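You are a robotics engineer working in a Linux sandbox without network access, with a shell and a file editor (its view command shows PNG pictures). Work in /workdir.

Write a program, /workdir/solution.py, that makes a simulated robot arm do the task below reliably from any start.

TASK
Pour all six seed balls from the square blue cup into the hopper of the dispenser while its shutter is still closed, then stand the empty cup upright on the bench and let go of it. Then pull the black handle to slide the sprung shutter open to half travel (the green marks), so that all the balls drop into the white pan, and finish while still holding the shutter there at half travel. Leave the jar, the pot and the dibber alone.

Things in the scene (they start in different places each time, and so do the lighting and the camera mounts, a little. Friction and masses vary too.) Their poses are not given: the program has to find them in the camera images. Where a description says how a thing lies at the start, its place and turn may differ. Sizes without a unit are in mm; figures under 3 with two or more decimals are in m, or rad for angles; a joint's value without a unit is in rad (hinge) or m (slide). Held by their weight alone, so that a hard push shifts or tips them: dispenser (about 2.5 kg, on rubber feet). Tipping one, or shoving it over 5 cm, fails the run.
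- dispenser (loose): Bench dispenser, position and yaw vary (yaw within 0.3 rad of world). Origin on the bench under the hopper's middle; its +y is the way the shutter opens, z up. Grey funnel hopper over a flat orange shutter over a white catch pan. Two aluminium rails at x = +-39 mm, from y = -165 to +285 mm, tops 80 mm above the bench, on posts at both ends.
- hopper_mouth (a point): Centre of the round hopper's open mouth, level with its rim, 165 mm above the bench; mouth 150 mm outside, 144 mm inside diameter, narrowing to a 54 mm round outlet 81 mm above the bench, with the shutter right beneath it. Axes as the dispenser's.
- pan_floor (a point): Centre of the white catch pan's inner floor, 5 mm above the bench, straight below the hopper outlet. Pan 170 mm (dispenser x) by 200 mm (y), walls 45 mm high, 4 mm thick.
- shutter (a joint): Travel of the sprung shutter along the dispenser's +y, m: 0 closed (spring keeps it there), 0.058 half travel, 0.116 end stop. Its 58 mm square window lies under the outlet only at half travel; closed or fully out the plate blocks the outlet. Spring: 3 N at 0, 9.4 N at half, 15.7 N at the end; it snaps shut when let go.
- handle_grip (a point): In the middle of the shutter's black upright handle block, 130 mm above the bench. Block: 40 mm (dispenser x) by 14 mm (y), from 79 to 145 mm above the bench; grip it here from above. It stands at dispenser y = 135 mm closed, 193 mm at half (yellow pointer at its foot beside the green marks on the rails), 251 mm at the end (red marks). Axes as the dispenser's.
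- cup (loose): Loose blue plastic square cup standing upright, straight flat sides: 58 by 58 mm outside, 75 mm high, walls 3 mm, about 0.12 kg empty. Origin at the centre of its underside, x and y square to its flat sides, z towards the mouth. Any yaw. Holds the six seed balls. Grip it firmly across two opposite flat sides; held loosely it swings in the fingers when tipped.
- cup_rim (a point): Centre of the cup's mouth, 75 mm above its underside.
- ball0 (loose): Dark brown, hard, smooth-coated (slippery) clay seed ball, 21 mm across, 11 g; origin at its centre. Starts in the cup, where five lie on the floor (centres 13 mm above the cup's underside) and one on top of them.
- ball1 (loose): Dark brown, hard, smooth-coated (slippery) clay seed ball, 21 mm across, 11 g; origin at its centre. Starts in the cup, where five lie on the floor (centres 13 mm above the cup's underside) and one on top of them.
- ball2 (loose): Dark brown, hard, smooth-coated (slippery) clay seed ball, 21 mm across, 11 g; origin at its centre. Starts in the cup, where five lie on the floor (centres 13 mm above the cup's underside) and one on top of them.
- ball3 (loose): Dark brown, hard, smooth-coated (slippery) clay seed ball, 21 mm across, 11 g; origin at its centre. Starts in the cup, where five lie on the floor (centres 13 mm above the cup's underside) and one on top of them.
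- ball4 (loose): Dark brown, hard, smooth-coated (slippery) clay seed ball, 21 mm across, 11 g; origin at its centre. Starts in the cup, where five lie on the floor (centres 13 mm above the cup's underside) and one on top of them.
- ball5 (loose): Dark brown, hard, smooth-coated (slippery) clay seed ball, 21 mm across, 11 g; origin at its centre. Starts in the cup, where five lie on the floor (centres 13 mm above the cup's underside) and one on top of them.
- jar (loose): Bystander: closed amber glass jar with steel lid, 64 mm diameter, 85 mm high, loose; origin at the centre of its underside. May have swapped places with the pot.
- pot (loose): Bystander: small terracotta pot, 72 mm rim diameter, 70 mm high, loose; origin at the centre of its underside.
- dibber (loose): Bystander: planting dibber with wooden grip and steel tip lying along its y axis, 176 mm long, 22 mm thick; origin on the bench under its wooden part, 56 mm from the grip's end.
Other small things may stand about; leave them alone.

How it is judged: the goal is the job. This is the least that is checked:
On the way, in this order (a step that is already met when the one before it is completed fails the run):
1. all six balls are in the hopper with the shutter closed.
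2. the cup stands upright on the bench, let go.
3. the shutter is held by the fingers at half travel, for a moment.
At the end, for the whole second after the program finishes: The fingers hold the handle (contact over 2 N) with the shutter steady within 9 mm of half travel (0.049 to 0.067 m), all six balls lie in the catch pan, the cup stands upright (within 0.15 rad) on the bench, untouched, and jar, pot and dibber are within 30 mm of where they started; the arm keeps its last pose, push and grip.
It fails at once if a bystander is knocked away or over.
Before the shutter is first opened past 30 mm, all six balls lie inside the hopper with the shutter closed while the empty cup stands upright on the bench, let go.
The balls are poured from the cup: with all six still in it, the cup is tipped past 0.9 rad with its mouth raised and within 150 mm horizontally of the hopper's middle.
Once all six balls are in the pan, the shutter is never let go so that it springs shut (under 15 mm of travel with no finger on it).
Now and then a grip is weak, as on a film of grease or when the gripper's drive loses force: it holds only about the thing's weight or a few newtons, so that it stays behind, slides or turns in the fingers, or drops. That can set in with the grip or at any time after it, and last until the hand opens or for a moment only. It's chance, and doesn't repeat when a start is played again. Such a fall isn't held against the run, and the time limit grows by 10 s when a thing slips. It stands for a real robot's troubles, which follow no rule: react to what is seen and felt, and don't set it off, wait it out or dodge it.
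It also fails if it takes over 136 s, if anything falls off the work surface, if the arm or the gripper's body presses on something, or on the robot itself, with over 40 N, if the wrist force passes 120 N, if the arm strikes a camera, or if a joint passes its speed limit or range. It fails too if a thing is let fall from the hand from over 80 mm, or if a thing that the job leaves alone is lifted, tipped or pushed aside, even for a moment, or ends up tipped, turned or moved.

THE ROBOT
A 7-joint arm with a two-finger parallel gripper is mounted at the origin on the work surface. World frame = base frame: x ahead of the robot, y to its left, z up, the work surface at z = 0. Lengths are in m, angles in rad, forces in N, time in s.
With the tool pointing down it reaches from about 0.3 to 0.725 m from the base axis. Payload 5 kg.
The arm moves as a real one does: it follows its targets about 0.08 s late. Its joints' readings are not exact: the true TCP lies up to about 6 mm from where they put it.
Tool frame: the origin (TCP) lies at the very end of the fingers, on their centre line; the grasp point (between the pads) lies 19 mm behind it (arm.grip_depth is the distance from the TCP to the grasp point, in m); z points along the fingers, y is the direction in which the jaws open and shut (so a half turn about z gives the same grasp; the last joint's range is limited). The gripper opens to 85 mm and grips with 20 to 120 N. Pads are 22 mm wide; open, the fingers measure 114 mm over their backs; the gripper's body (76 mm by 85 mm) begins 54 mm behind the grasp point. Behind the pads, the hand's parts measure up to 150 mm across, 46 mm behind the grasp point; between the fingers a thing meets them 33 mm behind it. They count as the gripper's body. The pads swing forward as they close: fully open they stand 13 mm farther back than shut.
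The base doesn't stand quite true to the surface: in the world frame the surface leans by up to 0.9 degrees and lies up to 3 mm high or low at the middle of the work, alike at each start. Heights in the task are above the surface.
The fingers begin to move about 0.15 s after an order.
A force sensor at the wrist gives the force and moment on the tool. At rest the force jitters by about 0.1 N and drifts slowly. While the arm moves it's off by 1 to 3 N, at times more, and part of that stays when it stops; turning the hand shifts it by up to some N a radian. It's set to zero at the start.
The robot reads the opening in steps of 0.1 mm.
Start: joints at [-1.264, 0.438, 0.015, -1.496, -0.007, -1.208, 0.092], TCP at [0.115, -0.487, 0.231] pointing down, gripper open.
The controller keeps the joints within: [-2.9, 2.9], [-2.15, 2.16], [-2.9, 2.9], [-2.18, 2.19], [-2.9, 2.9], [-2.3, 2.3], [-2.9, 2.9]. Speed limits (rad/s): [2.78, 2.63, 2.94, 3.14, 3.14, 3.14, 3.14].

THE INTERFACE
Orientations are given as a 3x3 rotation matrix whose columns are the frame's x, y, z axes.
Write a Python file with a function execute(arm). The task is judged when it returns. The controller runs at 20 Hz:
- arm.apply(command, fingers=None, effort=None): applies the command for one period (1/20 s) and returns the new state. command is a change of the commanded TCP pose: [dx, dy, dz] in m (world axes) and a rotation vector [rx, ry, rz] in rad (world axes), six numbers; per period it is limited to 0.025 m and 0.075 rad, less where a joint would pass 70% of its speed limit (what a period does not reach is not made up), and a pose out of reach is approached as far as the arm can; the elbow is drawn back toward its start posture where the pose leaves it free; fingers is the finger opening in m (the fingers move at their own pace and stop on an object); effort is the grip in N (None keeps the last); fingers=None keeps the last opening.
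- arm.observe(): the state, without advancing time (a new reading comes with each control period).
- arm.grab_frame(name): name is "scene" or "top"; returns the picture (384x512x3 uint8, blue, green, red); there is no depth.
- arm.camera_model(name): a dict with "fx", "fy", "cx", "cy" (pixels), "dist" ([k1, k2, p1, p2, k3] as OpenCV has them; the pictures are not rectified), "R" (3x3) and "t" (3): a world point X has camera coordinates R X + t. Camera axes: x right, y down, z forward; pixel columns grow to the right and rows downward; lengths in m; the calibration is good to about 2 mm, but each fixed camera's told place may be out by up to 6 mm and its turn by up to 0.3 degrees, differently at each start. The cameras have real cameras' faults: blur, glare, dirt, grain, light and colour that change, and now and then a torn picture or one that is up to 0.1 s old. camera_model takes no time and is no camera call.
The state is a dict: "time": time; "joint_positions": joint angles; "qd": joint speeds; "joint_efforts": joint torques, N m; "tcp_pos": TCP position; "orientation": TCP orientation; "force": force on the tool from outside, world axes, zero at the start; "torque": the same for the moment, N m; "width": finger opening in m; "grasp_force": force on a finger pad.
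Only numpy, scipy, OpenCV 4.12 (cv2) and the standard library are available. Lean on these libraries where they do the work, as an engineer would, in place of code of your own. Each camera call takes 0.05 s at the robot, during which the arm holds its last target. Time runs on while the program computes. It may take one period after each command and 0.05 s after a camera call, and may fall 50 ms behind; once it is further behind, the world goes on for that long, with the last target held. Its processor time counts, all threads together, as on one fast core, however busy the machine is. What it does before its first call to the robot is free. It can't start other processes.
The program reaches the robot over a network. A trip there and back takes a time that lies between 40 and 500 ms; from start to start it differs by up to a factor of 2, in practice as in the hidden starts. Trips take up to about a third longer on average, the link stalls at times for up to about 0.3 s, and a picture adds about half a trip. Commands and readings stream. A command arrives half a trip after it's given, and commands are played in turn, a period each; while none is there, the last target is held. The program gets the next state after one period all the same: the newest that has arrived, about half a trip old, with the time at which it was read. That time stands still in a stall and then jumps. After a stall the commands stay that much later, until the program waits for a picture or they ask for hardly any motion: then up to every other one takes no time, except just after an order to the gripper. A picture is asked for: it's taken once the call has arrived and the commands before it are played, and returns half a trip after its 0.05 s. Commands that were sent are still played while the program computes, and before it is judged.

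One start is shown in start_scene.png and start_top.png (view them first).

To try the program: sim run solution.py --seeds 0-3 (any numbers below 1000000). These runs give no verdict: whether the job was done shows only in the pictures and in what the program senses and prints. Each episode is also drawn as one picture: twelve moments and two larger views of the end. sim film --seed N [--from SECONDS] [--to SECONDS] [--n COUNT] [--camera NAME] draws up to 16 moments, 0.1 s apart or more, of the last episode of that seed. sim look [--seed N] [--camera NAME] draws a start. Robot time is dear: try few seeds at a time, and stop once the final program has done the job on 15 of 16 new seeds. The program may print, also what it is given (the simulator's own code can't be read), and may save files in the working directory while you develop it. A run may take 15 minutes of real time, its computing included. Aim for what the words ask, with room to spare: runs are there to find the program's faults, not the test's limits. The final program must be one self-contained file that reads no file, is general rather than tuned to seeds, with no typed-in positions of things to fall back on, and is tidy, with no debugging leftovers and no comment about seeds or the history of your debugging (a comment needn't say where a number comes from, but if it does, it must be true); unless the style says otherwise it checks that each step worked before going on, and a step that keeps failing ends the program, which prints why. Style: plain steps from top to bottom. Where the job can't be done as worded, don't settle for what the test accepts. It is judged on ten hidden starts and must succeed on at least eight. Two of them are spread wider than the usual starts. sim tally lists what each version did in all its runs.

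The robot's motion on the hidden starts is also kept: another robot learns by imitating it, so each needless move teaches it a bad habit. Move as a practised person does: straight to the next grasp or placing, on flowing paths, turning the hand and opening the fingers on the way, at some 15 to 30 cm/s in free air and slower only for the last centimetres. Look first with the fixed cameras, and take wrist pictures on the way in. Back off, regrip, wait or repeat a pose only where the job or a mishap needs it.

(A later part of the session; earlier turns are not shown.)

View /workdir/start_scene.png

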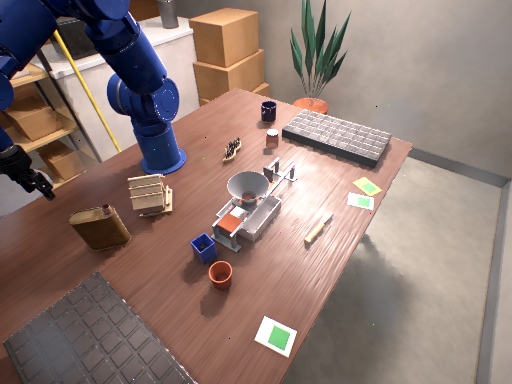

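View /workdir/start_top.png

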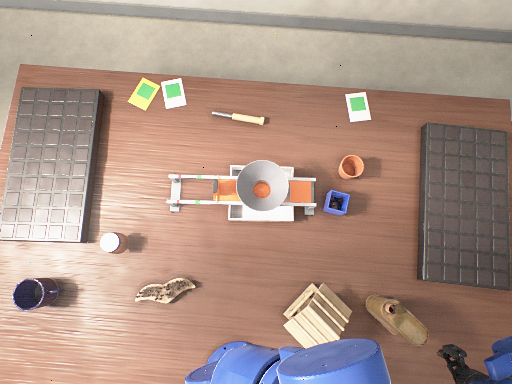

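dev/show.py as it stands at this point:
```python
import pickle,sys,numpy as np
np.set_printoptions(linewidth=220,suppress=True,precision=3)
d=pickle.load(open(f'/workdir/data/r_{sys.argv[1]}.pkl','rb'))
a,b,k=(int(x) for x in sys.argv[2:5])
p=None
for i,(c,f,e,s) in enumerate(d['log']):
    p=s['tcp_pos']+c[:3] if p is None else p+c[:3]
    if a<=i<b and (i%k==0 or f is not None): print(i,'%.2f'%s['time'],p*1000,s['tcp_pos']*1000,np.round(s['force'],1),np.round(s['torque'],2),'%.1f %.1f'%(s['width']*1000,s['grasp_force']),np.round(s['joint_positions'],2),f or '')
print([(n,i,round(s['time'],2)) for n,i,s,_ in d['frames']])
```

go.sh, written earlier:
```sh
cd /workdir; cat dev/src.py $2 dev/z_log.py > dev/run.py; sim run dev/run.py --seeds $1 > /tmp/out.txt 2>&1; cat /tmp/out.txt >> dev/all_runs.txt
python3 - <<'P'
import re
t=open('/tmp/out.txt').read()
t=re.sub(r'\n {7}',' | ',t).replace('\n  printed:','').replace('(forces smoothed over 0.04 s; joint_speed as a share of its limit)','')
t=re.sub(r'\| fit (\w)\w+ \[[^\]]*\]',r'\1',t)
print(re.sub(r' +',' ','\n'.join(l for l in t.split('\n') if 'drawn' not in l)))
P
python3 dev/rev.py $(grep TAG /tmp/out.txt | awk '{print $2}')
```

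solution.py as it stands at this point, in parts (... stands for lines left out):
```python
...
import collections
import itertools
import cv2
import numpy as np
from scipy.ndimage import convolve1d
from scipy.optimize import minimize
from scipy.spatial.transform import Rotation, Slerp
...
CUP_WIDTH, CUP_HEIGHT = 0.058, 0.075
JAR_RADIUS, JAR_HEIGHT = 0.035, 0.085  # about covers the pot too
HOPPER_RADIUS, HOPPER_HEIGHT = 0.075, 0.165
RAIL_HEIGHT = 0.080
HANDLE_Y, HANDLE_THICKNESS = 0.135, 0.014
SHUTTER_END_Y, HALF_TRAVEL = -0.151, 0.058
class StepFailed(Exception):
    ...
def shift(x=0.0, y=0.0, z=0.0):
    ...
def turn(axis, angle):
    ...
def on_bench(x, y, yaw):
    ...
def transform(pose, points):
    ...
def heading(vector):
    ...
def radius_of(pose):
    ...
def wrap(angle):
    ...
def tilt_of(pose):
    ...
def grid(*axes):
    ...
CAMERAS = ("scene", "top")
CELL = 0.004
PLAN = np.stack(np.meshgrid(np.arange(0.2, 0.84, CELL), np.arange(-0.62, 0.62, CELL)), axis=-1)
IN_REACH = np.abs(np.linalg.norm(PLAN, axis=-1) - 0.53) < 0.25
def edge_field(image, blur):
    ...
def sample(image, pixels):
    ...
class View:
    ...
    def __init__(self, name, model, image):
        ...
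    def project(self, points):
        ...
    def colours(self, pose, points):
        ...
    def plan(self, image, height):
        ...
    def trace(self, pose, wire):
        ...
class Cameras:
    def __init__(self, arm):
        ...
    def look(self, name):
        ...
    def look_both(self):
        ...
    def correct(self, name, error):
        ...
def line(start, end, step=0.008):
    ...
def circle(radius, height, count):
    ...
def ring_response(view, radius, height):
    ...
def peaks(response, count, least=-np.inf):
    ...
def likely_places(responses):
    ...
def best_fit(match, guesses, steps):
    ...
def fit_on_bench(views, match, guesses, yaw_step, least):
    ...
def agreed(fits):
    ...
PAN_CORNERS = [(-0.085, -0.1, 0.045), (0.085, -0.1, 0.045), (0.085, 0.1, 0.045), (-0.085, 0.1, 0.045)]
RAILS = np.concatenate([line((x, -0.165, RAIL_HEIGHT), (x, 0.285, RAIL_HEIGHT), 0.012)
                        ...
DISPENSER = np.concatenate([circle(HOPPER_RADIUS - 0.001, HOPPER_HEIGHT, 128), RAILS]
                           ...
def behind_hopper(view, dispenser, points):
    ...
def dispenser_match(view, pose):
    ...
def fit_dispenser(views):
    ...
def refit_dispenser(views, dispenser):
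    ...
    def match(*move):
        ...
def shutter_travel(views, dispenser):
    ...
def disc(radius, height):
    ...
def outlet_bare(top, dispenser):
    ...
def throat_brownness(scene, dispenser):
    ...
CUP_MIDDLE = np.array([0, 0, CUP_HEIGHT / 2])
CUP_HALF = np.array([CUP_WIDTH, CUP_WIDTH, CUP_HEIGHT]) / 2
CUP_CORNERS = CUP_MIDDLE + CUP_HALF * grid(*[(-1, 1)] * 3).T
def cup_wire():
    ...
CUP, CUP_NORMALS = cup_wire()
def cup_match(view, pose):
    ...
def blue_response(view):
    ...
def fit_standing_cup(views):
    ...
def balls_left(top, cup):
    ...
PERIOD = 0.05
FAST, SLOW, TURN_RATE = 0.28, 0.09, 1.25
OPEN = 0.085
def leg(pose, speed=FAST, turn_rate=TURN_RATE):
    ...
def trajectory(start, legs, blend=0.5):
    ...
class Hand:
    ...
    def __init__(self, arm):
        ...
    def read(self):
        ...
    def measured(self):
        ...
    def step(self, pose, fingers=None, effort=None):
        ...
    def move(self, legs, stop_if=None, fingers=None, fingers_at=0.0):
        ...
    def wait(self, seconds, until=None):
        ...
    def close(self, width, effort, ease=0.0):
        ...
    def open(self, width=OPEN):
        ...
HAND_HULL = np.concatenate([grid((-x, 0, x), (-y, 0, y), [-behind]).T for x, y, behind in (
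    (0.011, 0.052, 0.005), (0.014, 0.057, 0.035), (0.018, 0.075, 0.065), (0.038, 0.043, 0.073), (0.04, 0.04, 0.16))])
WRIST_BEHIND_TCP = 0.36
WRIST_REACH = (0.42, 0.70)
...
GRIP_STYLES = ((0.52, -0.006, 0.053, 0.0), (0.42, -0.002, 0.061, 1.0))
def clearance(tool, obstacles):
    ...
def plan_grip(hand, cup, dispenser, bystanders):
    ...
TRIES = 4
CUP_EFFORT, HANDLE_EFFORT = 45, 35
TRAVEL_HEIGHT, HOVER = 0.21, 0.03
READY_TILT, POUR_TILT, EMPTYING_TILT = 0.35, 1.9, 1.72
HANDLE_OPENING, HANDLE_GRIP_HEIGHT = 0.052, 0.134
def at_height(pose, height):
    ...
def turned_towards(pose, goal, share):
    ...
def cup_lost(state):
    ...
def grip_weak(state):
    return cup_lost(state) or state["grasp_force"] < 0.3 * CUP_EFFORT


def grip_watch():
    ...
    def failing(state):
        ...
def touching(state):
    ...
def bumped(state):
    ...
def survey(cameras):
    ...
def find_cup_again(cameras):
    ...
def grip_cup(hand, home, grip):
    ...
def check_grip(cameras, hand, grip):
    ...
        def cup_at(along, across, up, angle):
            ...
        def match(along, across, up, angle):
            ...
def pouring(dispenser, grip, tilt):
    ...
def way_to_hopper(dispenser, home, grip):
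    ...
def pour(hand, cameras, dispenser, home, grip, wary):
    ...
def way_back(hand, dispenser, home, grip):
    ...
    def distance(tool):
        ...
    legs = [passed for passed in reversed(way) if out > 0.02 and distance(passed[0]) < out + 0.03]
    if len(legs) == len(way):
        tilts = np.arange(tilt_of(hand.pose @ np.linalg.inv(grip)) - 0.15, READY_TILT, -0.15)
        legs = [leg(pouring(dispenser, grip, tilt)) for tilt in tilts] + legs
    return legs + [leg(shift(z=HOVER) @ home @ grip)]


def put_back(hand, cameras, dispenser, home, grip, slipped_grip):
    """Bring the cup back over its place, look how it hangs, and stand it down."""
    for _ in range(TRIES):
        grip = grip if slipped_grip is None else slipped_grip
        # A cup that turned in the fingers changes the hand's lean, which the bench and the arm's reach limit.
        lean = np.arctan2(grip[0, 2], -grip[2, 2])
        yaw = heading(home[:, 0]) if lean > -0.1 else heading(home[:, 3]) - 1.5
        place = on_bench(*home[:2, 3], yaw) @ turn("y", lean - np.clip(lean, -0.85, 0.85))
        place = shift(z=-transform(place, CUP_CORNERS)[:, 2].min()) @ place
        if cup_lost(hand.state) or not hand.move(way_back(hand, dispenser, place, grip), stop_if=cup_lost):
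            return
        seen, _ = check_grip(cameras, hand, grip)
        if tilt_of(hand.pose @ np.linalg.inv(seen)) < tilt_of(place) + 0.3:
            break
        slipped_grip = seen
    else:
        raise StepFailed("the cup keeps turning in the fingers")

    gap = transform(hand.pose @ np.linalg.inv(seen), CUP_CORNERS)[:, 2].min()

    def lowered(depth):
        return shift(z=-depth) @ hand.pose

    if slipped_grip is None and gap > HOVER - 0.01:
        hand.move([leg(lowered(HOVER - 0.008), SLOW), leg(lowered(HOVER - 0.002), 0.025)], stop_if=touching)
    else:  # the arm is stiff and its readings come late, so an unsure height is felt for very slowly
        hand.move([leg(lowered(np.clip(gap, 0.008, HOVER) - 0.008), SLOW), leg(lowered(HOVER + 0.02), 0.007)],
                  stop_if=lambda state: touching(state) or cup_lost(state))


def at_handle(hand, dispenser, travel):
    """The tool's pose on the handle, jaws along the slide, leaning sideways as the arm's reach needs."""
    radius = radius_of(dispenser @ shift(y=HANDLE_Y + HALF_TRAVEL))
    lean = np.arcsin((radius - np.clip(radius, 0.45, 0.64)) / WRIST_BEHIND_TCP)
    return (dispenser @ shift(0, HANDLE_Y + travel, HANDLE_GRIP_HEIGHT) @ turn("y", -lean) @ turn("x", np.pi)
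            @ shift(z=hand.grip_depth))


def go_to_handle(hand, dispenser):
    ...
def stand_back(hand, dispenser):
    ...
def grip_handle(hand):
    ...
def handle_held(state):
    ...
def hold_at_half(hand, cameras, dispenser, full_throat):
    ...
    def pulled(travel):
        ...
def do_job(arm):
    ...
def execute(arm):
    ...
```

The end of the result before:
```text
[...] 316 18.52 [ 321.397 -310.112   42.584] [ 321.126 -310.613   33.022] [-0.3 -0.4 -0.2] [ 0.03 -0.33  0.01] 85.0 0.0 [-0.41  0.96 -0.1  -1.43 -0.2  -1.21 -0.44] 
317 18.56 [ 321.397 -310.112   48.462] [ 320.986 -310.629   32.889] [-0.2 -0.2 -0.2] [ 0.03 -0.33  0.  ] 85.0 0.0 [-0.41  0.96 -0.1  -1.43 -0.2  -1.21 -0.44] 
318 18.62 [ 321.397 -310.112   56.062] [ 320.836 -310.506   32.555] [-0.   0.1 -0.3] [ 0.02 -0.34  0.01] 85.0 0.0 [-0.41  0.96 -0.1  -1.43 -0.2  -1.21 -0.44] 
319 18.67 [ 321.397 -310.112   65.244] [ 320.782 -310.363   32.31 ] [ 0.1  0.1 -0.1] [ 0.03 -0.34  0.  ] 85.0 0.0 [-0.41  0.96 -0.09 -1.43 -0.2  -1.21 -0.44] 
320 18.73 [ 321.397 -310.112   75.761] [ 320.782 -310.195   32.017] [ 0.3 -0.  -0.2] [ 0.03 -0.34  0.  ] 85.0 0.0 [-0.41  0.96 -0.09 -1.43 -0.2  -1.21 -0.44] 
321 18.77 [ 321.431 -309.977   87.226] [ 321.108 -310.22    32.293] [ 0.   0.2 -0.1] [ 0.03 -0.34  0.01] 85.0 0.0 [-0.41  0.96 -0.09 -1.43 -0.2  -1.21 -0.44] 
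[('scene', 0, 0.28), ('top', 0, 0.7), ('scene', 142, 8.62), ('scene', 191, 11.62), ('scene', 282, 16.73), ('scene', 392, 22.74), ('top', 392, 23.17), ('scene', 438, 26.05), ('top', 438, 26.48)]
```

```bash
cd /workdir && sed -i 's/hand.step(hand.pose, effort=LIGHT_EFFORT)/hand.step(hand.pose, CUP_WIDTH - 0.01, LIGHT_EFFORT)/' dev/src.py && cat >> dev/f_deep.py <<'P'
def go_to_handle(*a):
    raise StepFailed("set-down test over")
P
bash dev/go.sh 126 dev/f_deep.py; python3 dev/show.py 01298167 280 314 1 | cut -c1-150
```

```text
seed 126: stopped at 18.12 s: the force at the wrist passed 120 N (18.12 s, 0.28 s of it while the program computed)
 peaks : {'wrist_N': 122.15, 'joint_speed': 0.37} s 0.43 t 0.5 s 0.69 t 0.71 | outlet orange 0.9 | cup brown 0.43 blue 70 min -20
 Hopper at [0.507 0.149], cup at [ 0.325 -0.31 ]. | grip: lean rel 48 clear 0.247 cost 0.97 z 0.037 | near scene [-0.007 -0. -0.001 0.118] 0.55 | near scene [-0.004 0.003 0. -0.049] 0.39 | wide scene [-0.002 0.003 -0.001 0.134] 0.38 | near scene [-0.002 -0.003 0.001 -0.061] 0.34 | wide scene [-0.006 -0.002 -0.023 -1.421] 0.35 | gap 0.0292
 TAG 01298167
1 run

01298167 ['#306 t18.0 [ 5. 22. 97.] w57'] [('s', 8.6, 1), ('s', 11.6, 1), ('s', 16.7, 0)]
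280 16.12 [ 321.393 -310.113   66.774] [ 319.508 -312.927  108.051] [ 2.2 -1.3 -1.4] [-0.05 -0.48  0.05] 57.5 57.6 [-0.36  0.88 -0.21 -1.37 -0.12 -1.3
281 16.17 [ 321.393 -310.113   66.774] [ 319.606 -313.125   98.994] [ 1.2 -1.6 -2.4] [-0.02 -0.49  0.03] 57.5 57.6 [-0.36  0.89 -0.21 -1.38 -0.12 -1.3
282 16.23 [ 321.393 -310.113   66.774] [ 319.448 -311.819   87.55 ] [ 2.1 -0.6 -2.6] [ 0.04 -0.5  -0.  ] 57.5 57.6 [-0.36  0.91 -0.2  -1.38 -0.13 -1.3
283 16.82 [ 321.393 -310.113   66.774] [ 320.89  -310.116   66.529] [ 0.3  0.5 -1.1] [ 0.03 -0.48  0.01] 57.5 57.6 [-0.37  0.93 -0.16 -1.4  -0.15 -1.2
284 16.88 [ 321.393 -310.113   66.774] [ 320.923 -310.153   66.509] [ 0.3  0.4 -0.9] [ 0.04 -0.47 -0.  ] 57.5 57.6 [-0.37  0.93 -0.16 -1.4  -0.15 -1.2
285 16.93 [ 321.393 -310.113   66.724] [ 320.958 -310.164   66.493] [ 0.1  0.4 -1. ] [ 0.03 -0.48 -0.  ] 57.5 57.6 [-0.37  0.93 -0.16 -1.4  -0.15 -1.2
286 16.97 [ 321.393 -310.113   66.486] [ 320.977 -310.194   66.49 ] [ 0.1  0.4 -0.8] [ 0.03 -0.47  0.01] 57.5 57.6 [-0.37  0.93 -0.16 -1.4  -0.15 -1.2
287 17.02 [ 321.393 -310.113   65.873] [ 320.987 -310.195   66.477] [ 0.   0.3 -0.9] [ 0.03 -0.48  0.01] 57.5 57.6 [-0.37  0.93 -0.16 -1.4  -0.15 -1.2
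288 17.07 [ 321.393 -310.113   64.698] [ 321.003 -310.229   66.477] [ 0.1  0.6 -1.1] [ 0.05 -0.49 -0.  ] 57.5 57.6 [-0.37  0.93 -0.16 -1.4  -0.15 -1.2
289 17.12 [ 321.393 -310.113   62.823] [ 320.891 -310.652   66.658] [-0.   0.5 -1.4] [ 0.03 -0.48  0.01] 57.5 57.6 [-0.37  0.93 -0.16 -1.4  -0.15 -1.2
290 17.16 [ 321.393 -310.113   60.198] [ 320.739 -310.919   66.83 ] [ 0.1  0.3 -1. ] [ 0.02 -0.47  0.01] 57.5 57.6 [-0.37  0.93 -0.16 -1.4  -0.15 -1.2
291 17.23 [ 321.393 -310.113   56.902] [ 320.661 -310.78    66.96 ] [-0.1  0.2 -1.4] [ 0.03 -0.47  0.  ] 57.5 57.6 [-0.38  0.93 -0.16 -1.4  -0.15 -1.2
292 17.27 [ 321.393 -310.113   53.156] [ 320.798 -310.564   66.964] [ 0.   0.2 -1.1] [ 0.04 -0.47 -0.  ] 57.5 57.6 [-0.38  0.92 -0.16 -1.4  -0.15 -1.2
293 17.32 [ 321.393 -310.113   49.276] [ 321.065 -310.279   66.852] [ 0.3  0.5 -1.3] [ 0.04 -0.48  0.01] 57.5 57.6 [-0.38  0.92 -0.15 -1.4  -0.16 -1.2
294 17.37 [ 321.393 -310.113   45.585] [ 321.54  -310.31    66.343] [ 0.5  0.4 -0.8] [ 0.04 -0.47  0.  ] 57.5 57.6 [-0.38  0.92 -0.15 -1.41 -0.16 -1.2
295 17.43 [ 321.393 -310.113   42.338] [ 322.022 -310.376   65.323] [ 0.3  0.6 -1.2] [ 0.05 -0.47  0.  ] 57.5 57.6 [-0.38  0.92 -0.15 -1.41 -0.16 -1.2
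296 17.48 [ 321.393 -310.113   39.667] [ 322.404 -310.65    64.434] [ 0.1  0.3 -1. ] [ 0.05 -0.47  0.  ] 57.5 57.6 [-0.38  0.92 -0.15 -1.41 -0.16 -1.2
297 17.53 [ 321.393 -310.113   37.603] [ 323.189 -311.273   63.049] [ 0.   0.1 -1.2] [ 0.04 -0.45  0.  ] 57.5 57.6 [-0.39  0.92 -0.14 -1.41 -0.16 -1.2
298 17.57 [ 321.393 -310.113   36.112] [ 323.761 -311.671   61.451] [-0.2  0.5 -0.8] [ 0.02 -0.45  0.01] 57.5 57.6 [-0.39  0.92 -0.14 -1.41 -0.17 -1.2
299 17.62 [ 321.393 -310.113   35.108] [ 324.082 -311.866   58.369] [ 0.5  0.2 -1.5] [ 0.03 -0.46  0.01] 57.5 57.6 [-0.39  0.93 -0.14 -1.41 -0.17 -1.2
300 17.68 [ 321.393 -310.113   34.475] [ 323.825 -311.64    53.359] [-0.3 -0.7 -0.5] [ 0.03 -0.47  0.01] 57.5 57.6 [-0.39  0.93 -0.13 -1.42 -0.17 -1.2
301 17.73 [ 321.393 -310.113   34.097] [ 323.134 -311.182   48.516] [ 1.3 -0.6 -0.6] [ 0.04 -0.48  0.01] 57.5 57.6 [-0.39  0.94 -0.13 -1.42 -0.17 -1.2
302 17.76 [ 321.393 -310.113   33.892] [ 322.699 -310.921   46.138] [ 0.5 -0.1 -2.1] [ 0.03 -0.49  0.  ] 57.5 57.6 [-0.39  0.95 -0.13 -1.42 -0.17 -1.2
303 17.82 [ 321.393 -310.113   33.803] [ 321.592 -310.301   40.625] [ 0.2 -0.4 -1.9] [ 0.04 -0.49 -0.  ] 57.5 57.6 [-0.4   0.95 -0.13 -1.42 -0.18 -1.2
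304 17.88 [ 321.393 -310.113   33.777] [ 320.47  -310.583   38.859] [ 4.4 18.3 91.3] [ 1.38  5.67 -1.4 ] 57.5 66.5 [-0.4   0.96 -0.12 -1.42 -0.18 -1.2
305 17.92 [ 321.393 -310.113   33.777] [ 319.848 -311.796   38.743] [ 3.9 15.5 89. ] [ 1.58  5.76 -1.45] 57.5 66.4 [-0.4   0.96 -0.12 -1.42 -0.18 -1.2
306 17.98 [ 321.393 -310.113   33.777] [ 319.736 -312.11    38.722] [ 5.4 22.1 97.5] [ 2.6   6.15 -1.66] 57.5 67.0 [-0.4   0.96 -0.12 -1.42 -0.19 -1.2
[('scene', 0, 0.28), ('top', 0, 0.7), ('scene', 143, 8.64), ('scene', 192, 11.62), ('scene', 283, 16.73)]
```

```bash
cd /workdir && python3 - <<'P'
s=open('dev/src.py').read()
old=s[s.index("    # The arm is stiff and its readings come late: a light"):s.index("        hand.move([leg(lowered(np.clip(gap")]
new='''    # The arm is stiff and its readings come late: the fingers open as the cup lands, not after it is felt.
    if slipped_grip is None and gap > HOVER - 0.01:
        hand.move([leg(lowered(HOVER - 0.008), SLOW), leg(lowered(HOVER - 0.003), 0.025)],
                  stop_if=touching, fingers=OPEN, fingers_at=0.8)
    else:  # an unsure height is felt for very slowly
'''
s=s.replace(old,new).replace("CUP_EFFORT, LIGHT_EFFORT, HANDLE_EFFORT = 45, 20, 35","CUP_EFFORT, HANDLE_EFFORT = 30, 35  # the cup must not swing, yet slide in the pads if it is pressed on the bench")
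s=s.replace('state["grasp_force"] < 0.3 * CUP_EFFORT','state["grasp_force"] < 0.4 * CUP_EFFORT')
open('dev/src.py','w').write(s)
P
bash dev/go.sh 126 dev/f_deep.py; python3 dev/show.py 01298167 70 290 12 | cut -c1-150;  python3 dev/show.py 01298167 298 314 1 | cut -c1-150; sim film --seed 126 --from 8 --to 18.5 --n 12
```

```text
seed 126: ran (19.77 s, 0.3 s of it while the program computed)
 peaks : {'wrist_N': 100.53, 'joint_speed': 0.37} s 0.43 t 0.5 s 0.69 t 0.71 | outlet orange 0.9 | cup brown 0.43 blue 70 min -20
 Hopper at [0.507 0.149], cup at [ 0.325 -0.31 ]. | grip: lean rel 48 clear 0.247 cost 0.97 z 0.037 | near scene [-0.004 0. 0.001 0.104] 0.56 | near scene [-0.004 0.003 0. -0.044] 0.38 | wide scene [-0.004 0.003 0. -0.044] 0.38 | near scene [-0.003 -0.003 0.001 -0.065] 0.34 | wide scene [-0.006 -0.002 -0.024 -1.424] 0.35 | gap 0.0297
 Stopped: set-down test over
 TAG 01298167
1 run

01298167 ['#71 t4.5 [ 5.  7. 31.] w58', '#306 t18.0 [ 10.  25. 104.] w58'] [('s', 8.6, 1), ('s', 11.6, 1), ('s', 16.7, 0)]
72 4.53 [ 321.397 -310.112   38.775] [ 321.313 -310.625   39.055] [ 1.1  0.3 -1.8] [ 0.03 -0.6   0.01] 57.7 32.3 [-0.56  0.88  0.14 -1.52 -0.37 -1.24 
84 5.12 [ 321.978 -308.652  109.116] [ 321.966 -310.249   40.201] [-0.   0.4 -2. ] [ 0.04 -0.53  0.  ] 57.7 32.3 [-0.53  0.89  0.11 -1.5  -0.35 -1.24 
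96 5.73 [ 368.472 -191.852  179.126] [ 334.476 -288.907  153.478] [-1.4 -0.6 -1.6] [-0.05 -0.47  0.06] 57.7 32.4 [-0.47  0.7   0.09 -1.47 -0.3  -1.43 
108 6.33 [428.681 -40.587 220.499] [ 393.187 -142.289  195.41 ] [-0.   5.8 -1.5] [ 0.44 -0.48 -0.09] 57.7 32.3 [-0.19  0.55  0.18 -1.56 -0.27 -1.45 -0
120 6.92 [467.716  77.823 239.119] [429.583 -34.617 221.837] [ 1.1  0.  -1.5] [ 0.23 -0.33  0.  ] 57.7 32.4 [-0.02  0.5   0.27 -1.51 -0.27 -1.51 -0.55
132 7.54 [492.146 171.579 242.847] [467.696  83.801 239.243] [-2.2  0.4 -3.1] [ 0.24 -0.14 -0.  ] 57.7 32.4 [ 0.17  0.46  0.34 -1.49 -0.3  -1.46 -0.81
144 8.77 [495.486 184.583 243.321] [495.783 182.371 245.92 ] [-0.5  0.4 -1.7] [ 0.18  0.07 -0.  ] 57.7 32.4 [ 0.32  0.43  0.33 -1.49 -0.31 -1.3  -1.17
156 9.38 [492.957 192.081 233.357] [490.113 194.633 236.338] [-0.4  0.9 -3.8] [ 0.11  0.04 -0.  ] 57.7 32.4 [ 0.27  0.44  0.3  -1.47 -0.16 -1.27 -1.32
168 9.97 [494.258 188.222 211.094] [496.434 191.205 225.037] [-0.8  1.  -1.7] [-0.6  -0.18  0.  ] 57.7 32.7 [-0.17  0.55  0.37 -1.41  0.4  -1.32 -1.85
180 10.57 [497.648 178.172 211.319] [498.294 183.946 204.842] [-0.9 -0.6 -2.8] [-0.94 -0.31  0.  ] 57.7 32.8 [-0.43  0.83  0.49 -1.33  0.63 -1.5  -2.0
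192 11.77 [498.507 175.623 213.669] [499.434 175.873 213.837] [ 0.1 -0.4 -1.5] [-0.9  -0.31 -0.  ] 57.7 38.2 [-0.55  1.04  0.6  -1.23  0.7  -1.65 -2.1
204 12.38 [494.132 188.595 212.817] [497.236 177.981 212.467] [ 0.4  0.3 -2.3] [-0.91 -0.32 -0.02] 57.7 38.1 [-0.53  0.98  0.59 -1.27  0.67 -1.6  -2.1
216 12.97 [493.637 190.063 238.341] [492.059 190.839 228.333] [-0.8 -1.  -0.5] [-0.51 -0.17  0.  ] 57.7 38.1 [-0.18  0.54  0.39 -1.42  0.39 -1.33 -1.8
228 13.57 [480.989 128.76  241.145] [493.694 185.885 250.355] [-0.2  1.5 -0.1] [0.16 0.03 0.02] 57.7 38.0 [ 0.37  0.44  0.22 -1.45 -0.21 -1.29 -1.24] 
240 14.18 [454.784  30.258 236.313] [471.539  94.747 243.701] [-1.6  0.6 -2.1] [ 0.24 -0.12  0.01] 57.7 38.1 [ 0.37  0.51  0.07 -1.41 -0.21 -1.42 -0.9
252 14.78 [ 400.061 -112.494  200.835] [441.359 -11.628 232.407] [ 1.7 -1.1 -0.5] [ 0.23 -0.32  0.01] 57.7 38.1 [ 0.24  0.58 -0.06 -1.38 -0.14 -1.51 -
264 15.38 [ 339.985 -263.416  159.153] [ 380.395 -161.574  192.062] [ 0.5 -1.8 -1.6] [ 0.15 -0.41  0.01] 57.7 38.1 [-0.01  0.65 -0.18 -1.45 -0.12 -1.4
276 15.98 [ 321.397 -310.112   68.415] [ 322.288 -300.413  136.735] [-0.1  0.  -3.3] [-0.04 -0.43  0.04] 57.7 38.1 [-0.33  0.83 -0.21 -1.37 -0.12 -1.3
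288 17.12 [ 321.397 -310.112   60.199] [ 321.061 -310.533   66.785] [-0.1  0.7 -1.3] [ 0.05 -0.47 -0.  ] 57.7 38.1 [-0.37  0.93 -0.16 -1.4  -0.15 -1.2
[('scene', 0, 0.28), ('top', 0, 0.7), ('scene', 142, 8.62), ('scene', 191, 11.62), ('scene', 282, 16.73)]
298 17.64 [ 321.397 -310.112   34.476] [ 324.017 -311.814   54.358] [-0.2  0.1 -2.1] [ 0.04 -0.46  0.01] 57.7 38.1 [-0.39  0.93 -0.14 -1.41 -0.17 -1.2
299 17.70 [ 321.397 -310.112   34.098] [ 323.33  -311.381   48.945] [-0.1 -0.8 -1.1] [ 0.03 -0.47  0.01] 57.7 38.1 [-0.39  0.94 -0.13 -1.42 -0.17 -1.2
300 17.75 [ 321.397 -310.112   33.893] [ 322.476 -310.848   44.329] [ 0.9 -0.3 -2.3] [ 0.04 -0.48 -0.  ] 57.7 38.1 [-0.39  0.95 -0.13 -1.42 -0.17 -1.2
301 17.77 [ 321.397 -310.112   33.804] [ 322.047 -310.593   42.249] [ 0.8  0.1 -1.7] [ 0.04 -0.48 -0.  ] 57.7 38.1 [-0.39  0.95 -0.13 -1.42 -0.17 -1.2
302 17.84 [ 321.397 -310.112   33.778] [ 320.716 -310.299   38.709] [ 3.7 15.4 72.1] [ 1.1   4.66 -1.23] 57.7 45.4 [-0.4   0.96 -0.13 -1.42 -0.18 -1.2
303 17.89 [ 321.397 -310.112   33.778] [ 320.083 -311.261   38.36 ] [ 7.2 20.  96.3] [ 2.29  6.28 -1.88] 57.7 48.0 [-0.4   0.96 -0.12 -1.42 -0.18 -1.2
304 17.93 [ 321.397 -310.112   33.778] [ 319.993 -311.662   38.387] [ 4.2 20.6 89.7] [ 2.66  6.11 -1.87] 57.7 46.9 [-0.4   0.96 -0.12 -1.42 -0.18 -1.2
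305 18.00 [ 321.397 -310.112   33.778] [ 319.987 -311.782   38.232] [  7.4  25.7 102.2] [ 3.27  6.84 -2.02] 57.7 48.4 [-0.4   0.96 -0.12 -1.42 -0.18 -
306 18.04 [ 321.397 -310.112   33.778] [ 319.989 -311.819   38.046] [  9.9  24.8 104.2] [ 3.24  6.8  -2.03] 57.7 49.1 [-0.4   0.96 -0.12 -1.42 -0.19 -
307 18.08 [ 321.397 -310.112   33.778] [ 320.24  -311.885   37.481] [-4.5  0.7  9.9] [ 0.06  0.7  -0.09] 58.2 2.7 [-0.4   0.96 -0.12 -1.42 -0.19 -1.22
308 18.12 [ 321.397 -310.112   33.778] [ 321.797 -311.836   35.562] [ 3.5 -1.   1.8] [-0.08 -0.47  0.07] 63.5 0.0 [-0.4   0.96 -0.12 -1.42 -0.19 -1.21
309 18.17 [ 321.397 -310.112   33.778] [ 321.855 -310.968   34.395] [0.  0.8 0.4] [ 0.03 -0.32 -0.  ] 69.3 0.0 [-0.4   0.96 -0.11 -1.43 -0.19 -1.21 -0
[('scene', 0, 0.28), ('top', 0, 0.7), ('scene', 142, 8.62), ('scene', 191, 11.62), ('scene', 282, 16.73)]
picture: /workdir/pics/part_4_126.png
```

```bash
cd /workdir && grep -o 'gap [0-9.-]*' dev/all_runs.txt | awk '{printf "%s ", $2*1000}'; echo; python3 - <<'P'
import pickle,glob,os,numpy as np
for f in sorted(glob.glob('data/r_*.pkl'),key=os.path.getmtime)[-26:]:
    d=pickle.load(open(f,'rb')); L=d['log']
    w=np.array([s['width'] for *_,s in L]); gf=np.array([s['grasp_force'] for *_,s in L]); fz=np.array([s['force'][2] for *_,s in L])
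    held=np.where((abs(w-0.0577)<0.002)&(gf>10))[0]
    if len(held)==0: continue
    a,b=held[0],held[-1]
    p=L[a][3]['tcp_pos']
    print(f[7:15],'r %.2f'%np.hypot(*p[:2]),'grip z %.1f'%(p[2]*1e3),'rel z %.1f'%(L[b][3]['tcp_pos'][2]*1e3),'Fgrip %.0f'%fz[a-2:a+8].max(),'Fset %.0f'%fz[b-12:b+2].max())
P
```

View /workdir/pics/part_4_126.png

```text
25 28.8 27.3 35.9 30.7 25.3 29.1 22.8 30.4 26.1 26.1 20 27 33.1 33.1 35.1 25.6 30.8 29 29.2 29.7 
02818228 r 0.62 grip z 37.9 rel z 38.0 Fgrip 7 Fset 8
02095053 r 0.53 grip z 34.9 rel z 37.1 Fgrip 8 Fset -0
42119133 r 0.53 grip z 37.6 rel z 37.9 Fgrip 39 Fset 12
51325395 r 0.69 grip z 37.7 rel z 44.1 Fgrip 4 Fset 58
27023613 r 0.60 grip z 38.8 rel z 38.5 Fgrip 3 Fset 46
48675595 r 0.63 grip z 44.4 rel z 46.6 Fgrip 39 Fset 60
48255016 r 0.45 grip z 36.7 rel z 36.8 Fgrip 19 Fset 28
22843742 r 0.57 grip z 38.9 rel z 39.1 Fgrip 1 Fset 62
22826853 r 0.63 grip z 37.7 rel z 38.2 Fgrip 8 Fset 34
38384749 r 0.58 grip z 37.9 rel z 39.5 Fgrip 8 Fset 1
29894399 r 0.57 grip z 35.2 rel z 38.3 Fgrip 0 Fset 0
28248329 r 0.67 grip z 35.7 rel z 38.7 Fgrip 7 Fset -0
37281502 r 0.54 grip z 38.6 rel z 39.4 Fgrip -0 Fset 0
20610995 r 0.64 grip z 35.1 rel z 46.7 Fgrip 20 Fset 1
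08060757 r 0.57 grip z 59.1 rel z 38.1 Fgrip 0 Fset 42
06762137 r 0.65 grip z 35.7 rel z 40.1 Fgrip 24 Fset 16
06675319 r 0.56 grip z 39.0 rel z 39.4 Fgrip 5 Fset 14
01298167 r 0.45 grip z 38.9 rel z 38.0 Fgrip 31 Fset 104
```

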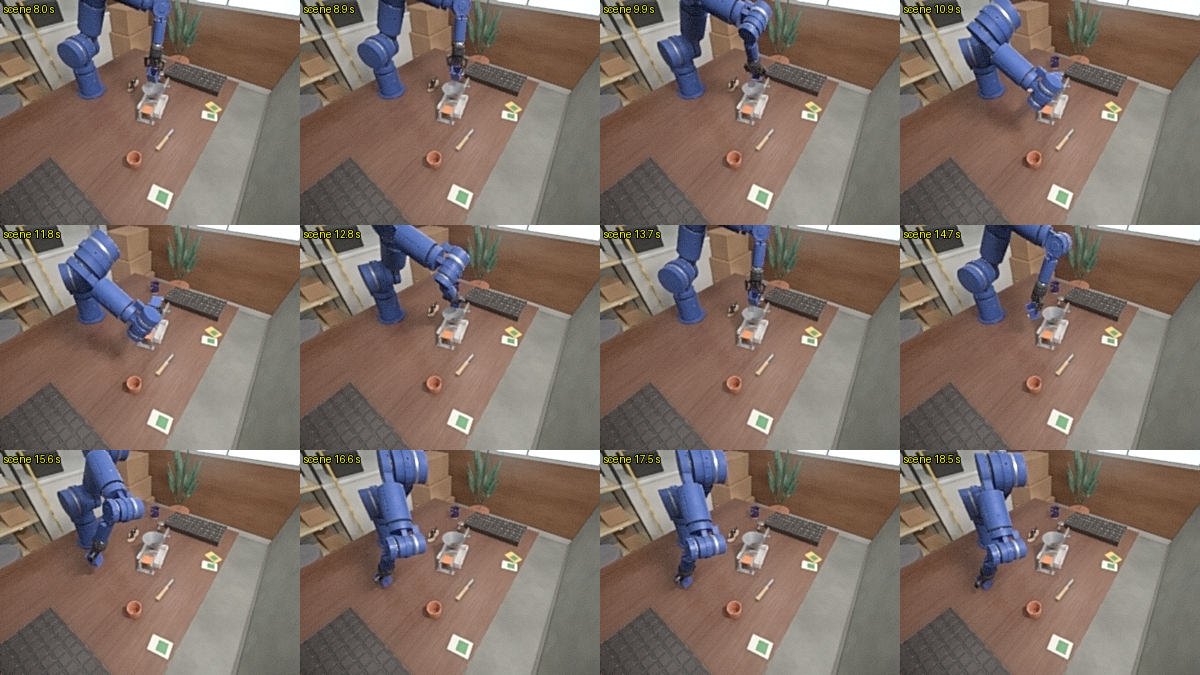

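```bash
cd /workdir && python3 - <<'P'
s=open('dev/src.py').read()
s=s.replace("30, 35  # the cup must not swing, yet slide in the pads if it is pressed on the bench","30, 35")
old=s[s.index("    # The arm is stiff and its readings come late: the fingers"):s.index("def at_handle")]
new='''    # The arm is stiff and its readings come late: a cup that hangs as it was gripped is let go as it lands.
    if slipped_grip is None and gap > HOVER - 0.007:
        hand.move([leg(lowered(HOVER - 0.008), SLOW), leg(lowered(HOVER - 0.004), 0.025)],
                  stop_if=touching, fingers=OPEN, fingers_at=0.85)
    elif hand.move([leg(lowered(np.clip(gap, 0.006, HOVER) - 0.006), SLOW)], stop_if=touching):
        feel_for_bench(hand)


'''
s=s.replace(old,new)
s=s.replace('''def put_back(hand''','''def feel_for_bench(hand):
    """Lower the cup until it touches, never ordering more than 2 mm beyond the newest reading."""
    lowest = hand.pose[2, 3] - HOVER
    for _ in range(round(10 / PERIOD)):
        height = hand.pose[2, 3]
        if touching(hand.state) or cup_lost(hand.state):
            return
        hand.step(at_height(hand.pose, np.clip(hand.state["tcp_pos"][2] - 0.002, max(height - 0.0006, lowest), height)))
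    raise StepFailed("the cup does not reach the bench")


def put_back(hand''')
open('dev/src.py','w').write(s)
P
cat > dev/f_feel.py <<'P'

_put = put_back
def put_back(hand, cameras, dispenser, home, grip, slipped):
    _put(hand, cameras, dispenser, home, grip, grip)
def go_to_handle(*a):
    raise StepFailed("set-down test over")
P
bash dev/go.sh 126 dev/f_feel.py; python3 dev/show.py 01298167 284 400 2 | cut -c1-130
```

```text
seed 126: ran (20.52 s, 0.3 s of it while the program computed)
 peaks : {'wrist_N': 33.02, 'joint_speed': 0.37} s 0.43 t 0.5 s 0.69 t 0.71 | outlet orange 0.9 | cup brown 0.43 blue 70 min -20
 Hopper at [0.507 0.149], cup at [ 0.325 -0.31 ]. | grip: lean rel 48 clear 0.247 cost 0.97 z 0.037 | near scene [-0.004 0. 0.001 0.104] 0.56 | near scene [-0.004 0.003 0. -0.044] 0.38 | wide scene [-0.004 0.003 0. -0.044] 0.38 | near scene [-0.004 -0.003 0.002 -0.075] 0.35 | wide scene [-0.005 -0.003 -0.025 -1.422] 0.35 | gap 0.03
 Stopped: set-down test over
 TAG 01298167
1 run

01298167 ['#71 t4.5 [ 5.  7. 31.] w58', '#321 t18.8 [-1. 11. 33.] w58'] [('s', 8.6, 1), ('s', 11.6, 1), ('s', 16.7, 0)]
284 16.93 [ 321.397 -310.112   66.487] [ 321.228 -310.234   66.948] [ 0.1  0.3 -1. ] [ 0.04 -0.47  0.  ] 57.7 38.1 [-0.37  0.93 -0
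286 17.02 [ 321.397 -310.112   64.699] [ 321.255 -310.258   66.932] [ 0.   0.3 -0.9] [ 0.03 -0.48  0.01] 57.7 38.1 [-0.37  0.93 -0
288 17.12 [ 321.397 -310.112   60.233] [ 321.183 -310.636   67.063] [-0.1  0.7 -1.3] [ 0.05 -0.47  0.  ] 57.7 38.1 [-0.37  0.93 -0
290 17.23 [ 321.397 -310.112   53.689] [ 320.545 -310.853   66.728] [-0.1  0.1 -1.3] [ 0.03 -0.47  0.01] 57.7 38.1 [-0.38  0.93 -0
292 17.33 [ 321.397 -310.112   47.616] [ 320.666 -310.187   64.974] [ 0.6  0.6 -1.3] [ 0.04 -0.48  0.  ] 57.7 38.1 [-0.38  0.93 -0
294 17.43 [ 321.397 -310.112   44.094] [ 321.645 -310.186   62.834] [ 0.   0.8 -1.1] [ 0.05 -0.47 -0.01] 57.7 38.1 [-0.38  0.93 -0
296 17.54 [ 321.397 -310.112   42.938] [ 323.273 -311.305   60.064] [ 0.5  0.2 -1. ] [ 0.02 -0.46  0.01] 57.7 38.1 [-0.39  0.93 -0
298 17.63 [ 321.397 -310.112   42.81 ] [ 323.752 -311.685   55.145] [ 0.5 -0.1 -2.2] [ 0.03 -0.47  0.01] 57.7 38.1 [-0.39  0.93 -0
300 17.74 [ 321.397 -310.112   42.81 ] [ 322.388 -310.804   47.563] [ 0.6 -0.4 -1.3] [ 0.04 -0.49  0.01] 57.7 38.1 [-0.39  0.94 -0
302 17.83 [ 321.397 -310.112   42.81 ] [ 321.232 -310.169   43.597] [ 0.1  0.2 -1.7] [ 0.04 -0.49 -0.  ] 57.7 38.1 [-0.4   0.95 -0
304 17.93 [ 321.397 -310.112   41.61 ] [ 320.959 -310.209   42.621] [ 0.3 -0.3 -1.1] [ 0.04 -0.47  0.  ] 57.7 38.1 [-0.4   0.95 -0
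306 18.03 [ 321.397 -310.112   40.41 ] [ 320.662 -310.258   42.068] [-0.1  0.1 -1.3] [ 0.03 -0.48  0.  ] 57.7 38.1 [-0.4   0.95 -0
308 18.12 [ 321.397 -310.112   39.82 ] [ 320.368 -310.104   41.554] [ 0.1  0.5 -1. ] [ 0.04 -0.47 -0.01] 57.7 38.1 [-0.4   0.95 -0
310 18.23 [ 321.397 -310.112   39.293] [ 320.018 -309.842   40.828] [ 0.2  0.7 -1.6] [ 0.04 -0.49  0.  ] 57.7 38.1 [-0.4   0.95 -0
312 18.34 [ 321.397 -310.112   38.383] [ 320.428 -310.018   39.684] [ 0.5  0.4 -1.5] [ 0.04 -0.49  0.01] 57.7 38.1 [-0.41  0.95 -0
314 18.44 [ 321.397 -310.112   37.783] [ 320.402 -310.093   39.513] [-0.4  1.8  4.9] [ 0.22  0.05 -0.15] 57.7 38.8 [-0.41  0.95 -0
316 18.53 [ 321.397 -310.112   37.783] [ 320.618 -310.226   39.485] [-1.2  1.2  4.1] [ 0.08  0.18 -0.11] 57.7 38.4 [-0.41  0.95 -0
318 18.62 [ 321.397 -310.112   37.783] [ 320.651 -310.341   39.417] [-1.   3.2 10. ] [ 0.34  0.54 -0.24] 57.7 39.0 [-0.41  0.95 -0
320 18.73 [ 321.397 -310.112   37.783] [ 320.542 -310.356   39.276] [-0.3 10.2 32.1] [ 1.24  2.01 -0.76] 57.7 41.0 [-0.41  0.95 -0
322 18.81 [ 321.397 -310.112   37.783] [ 320.577 -310.357   39.293] [-1.6  9.9 30.3] [ 1.26  2.14 -0.78] 57.7 41.1 [-0.41  0.95 -0
324 18.90 [ 321.397 -310.112   37.783] [ 321.629 -310.617   38.187] [ 0.4  0.1 -0. ] [ 0.03 -0.35  0.01] 68.2 0.0 [-0.42  0.95 -0.
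[('scene', 0, 0.28), ('top', 0, 0.7), ('scene', 142, 8.62), ('scene', 191, 11.62), ('scene', 282, 16.73)]
```

```bash
cd /workdir && python3 - <<'P'
s=open('dev/src.py').read()
old=s[s.index("def feel_for_bench"):s.index("def put_back")]
new='''def feel_for_bench(hand):
    """Lower the cup until it touches, only creeping while the orders are well ahead of the readings."""
    lowest = hand.pose[2, 3] - 0.04
    while not (touching(hand.state) or cup_lost(hand.state)):
        if hand.pose[2, 3] < lowest:
            raise StepFailed("the cup does not reach the bench")
        ahead = hand.state["tcp_pos"][2] - hand.pose[2, 3]
        hand.step(shift(z=-PERIOD * (0.012 if ahead < 0.002 else 0.002)) @ hand.pose)


'''
s=s.replace(old,new)
open('dev/src.py','w').write(s)
P
grep -v '#DBG' dev/src.py > solution.py; awk 'length>120' solution.py; bash dev/go.sh 13,126 dev/f_feel.py | cut -c1-260
```

```text
seed 13: ran (21.32 s, 0.26 s of it while the program computed)
 peaks : {'wrist_N': 32.78, 'joint_speed': 0.37} s 0.43 t 0.57 s 0.75 t 0.67 | outlet orange 0.98 | cup brown 0.79 blue 54 min -24
 Hopper at [0.517 0.1 ], cup at [ 0.536 -0.193]. | grip: lean rel 123 clear 0.05 cost 0.34 z 0.037 | near scene [ 0.005 0.001 -0.006 -0.079] 0.53 | near scene [ 0.004 -0.003 -0.004 0.069] 0.41 | wide scene [ 0.004 -0.003 -0.004 0.069] 0.41 | near scene [ 0.002
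 Stopped: set-down test over
 TAG 08060757
seed 126: ran (20.52 s, 0.32 s of it while the program computed)
 peaks : {'wrist_N': 44.35, 'joint_speed': 0.37} s 0.43 t 0.5 s 0.69 t 0.71 | outlet orange 0.9 | cup brown 0.43 blue 70 min -20
 Hopper at [0.507 0.149], cup at [ 0.325 -0.31 ]. | grip: lean rel 48 clear 0.247 cost 0.97 z 0.037 | near scene [-0.004 0.001 0.002 0.108] 0.55 | near scene [-0.004 0.003 0.001 -0.042] 0.38 | wide scene [-0.006 0.002 -0.004 0.146] 0.37 | near scene [-0.005 -0
 Stopped: set-down test over
 TAG 01298167
2 run

08060757 ['#337 t19.6 [-6.  8. 31.] w58'] [('s', 7.9, 2), ('s', 10.9, 2), ('s', 15.1, 1)]
01298167 ['#320 t18.7 [ 2. 10. 44.] w58'] [('s', 8.6, 1), ('s', 11.6, 1), ('s', 16.7, 0)]
```

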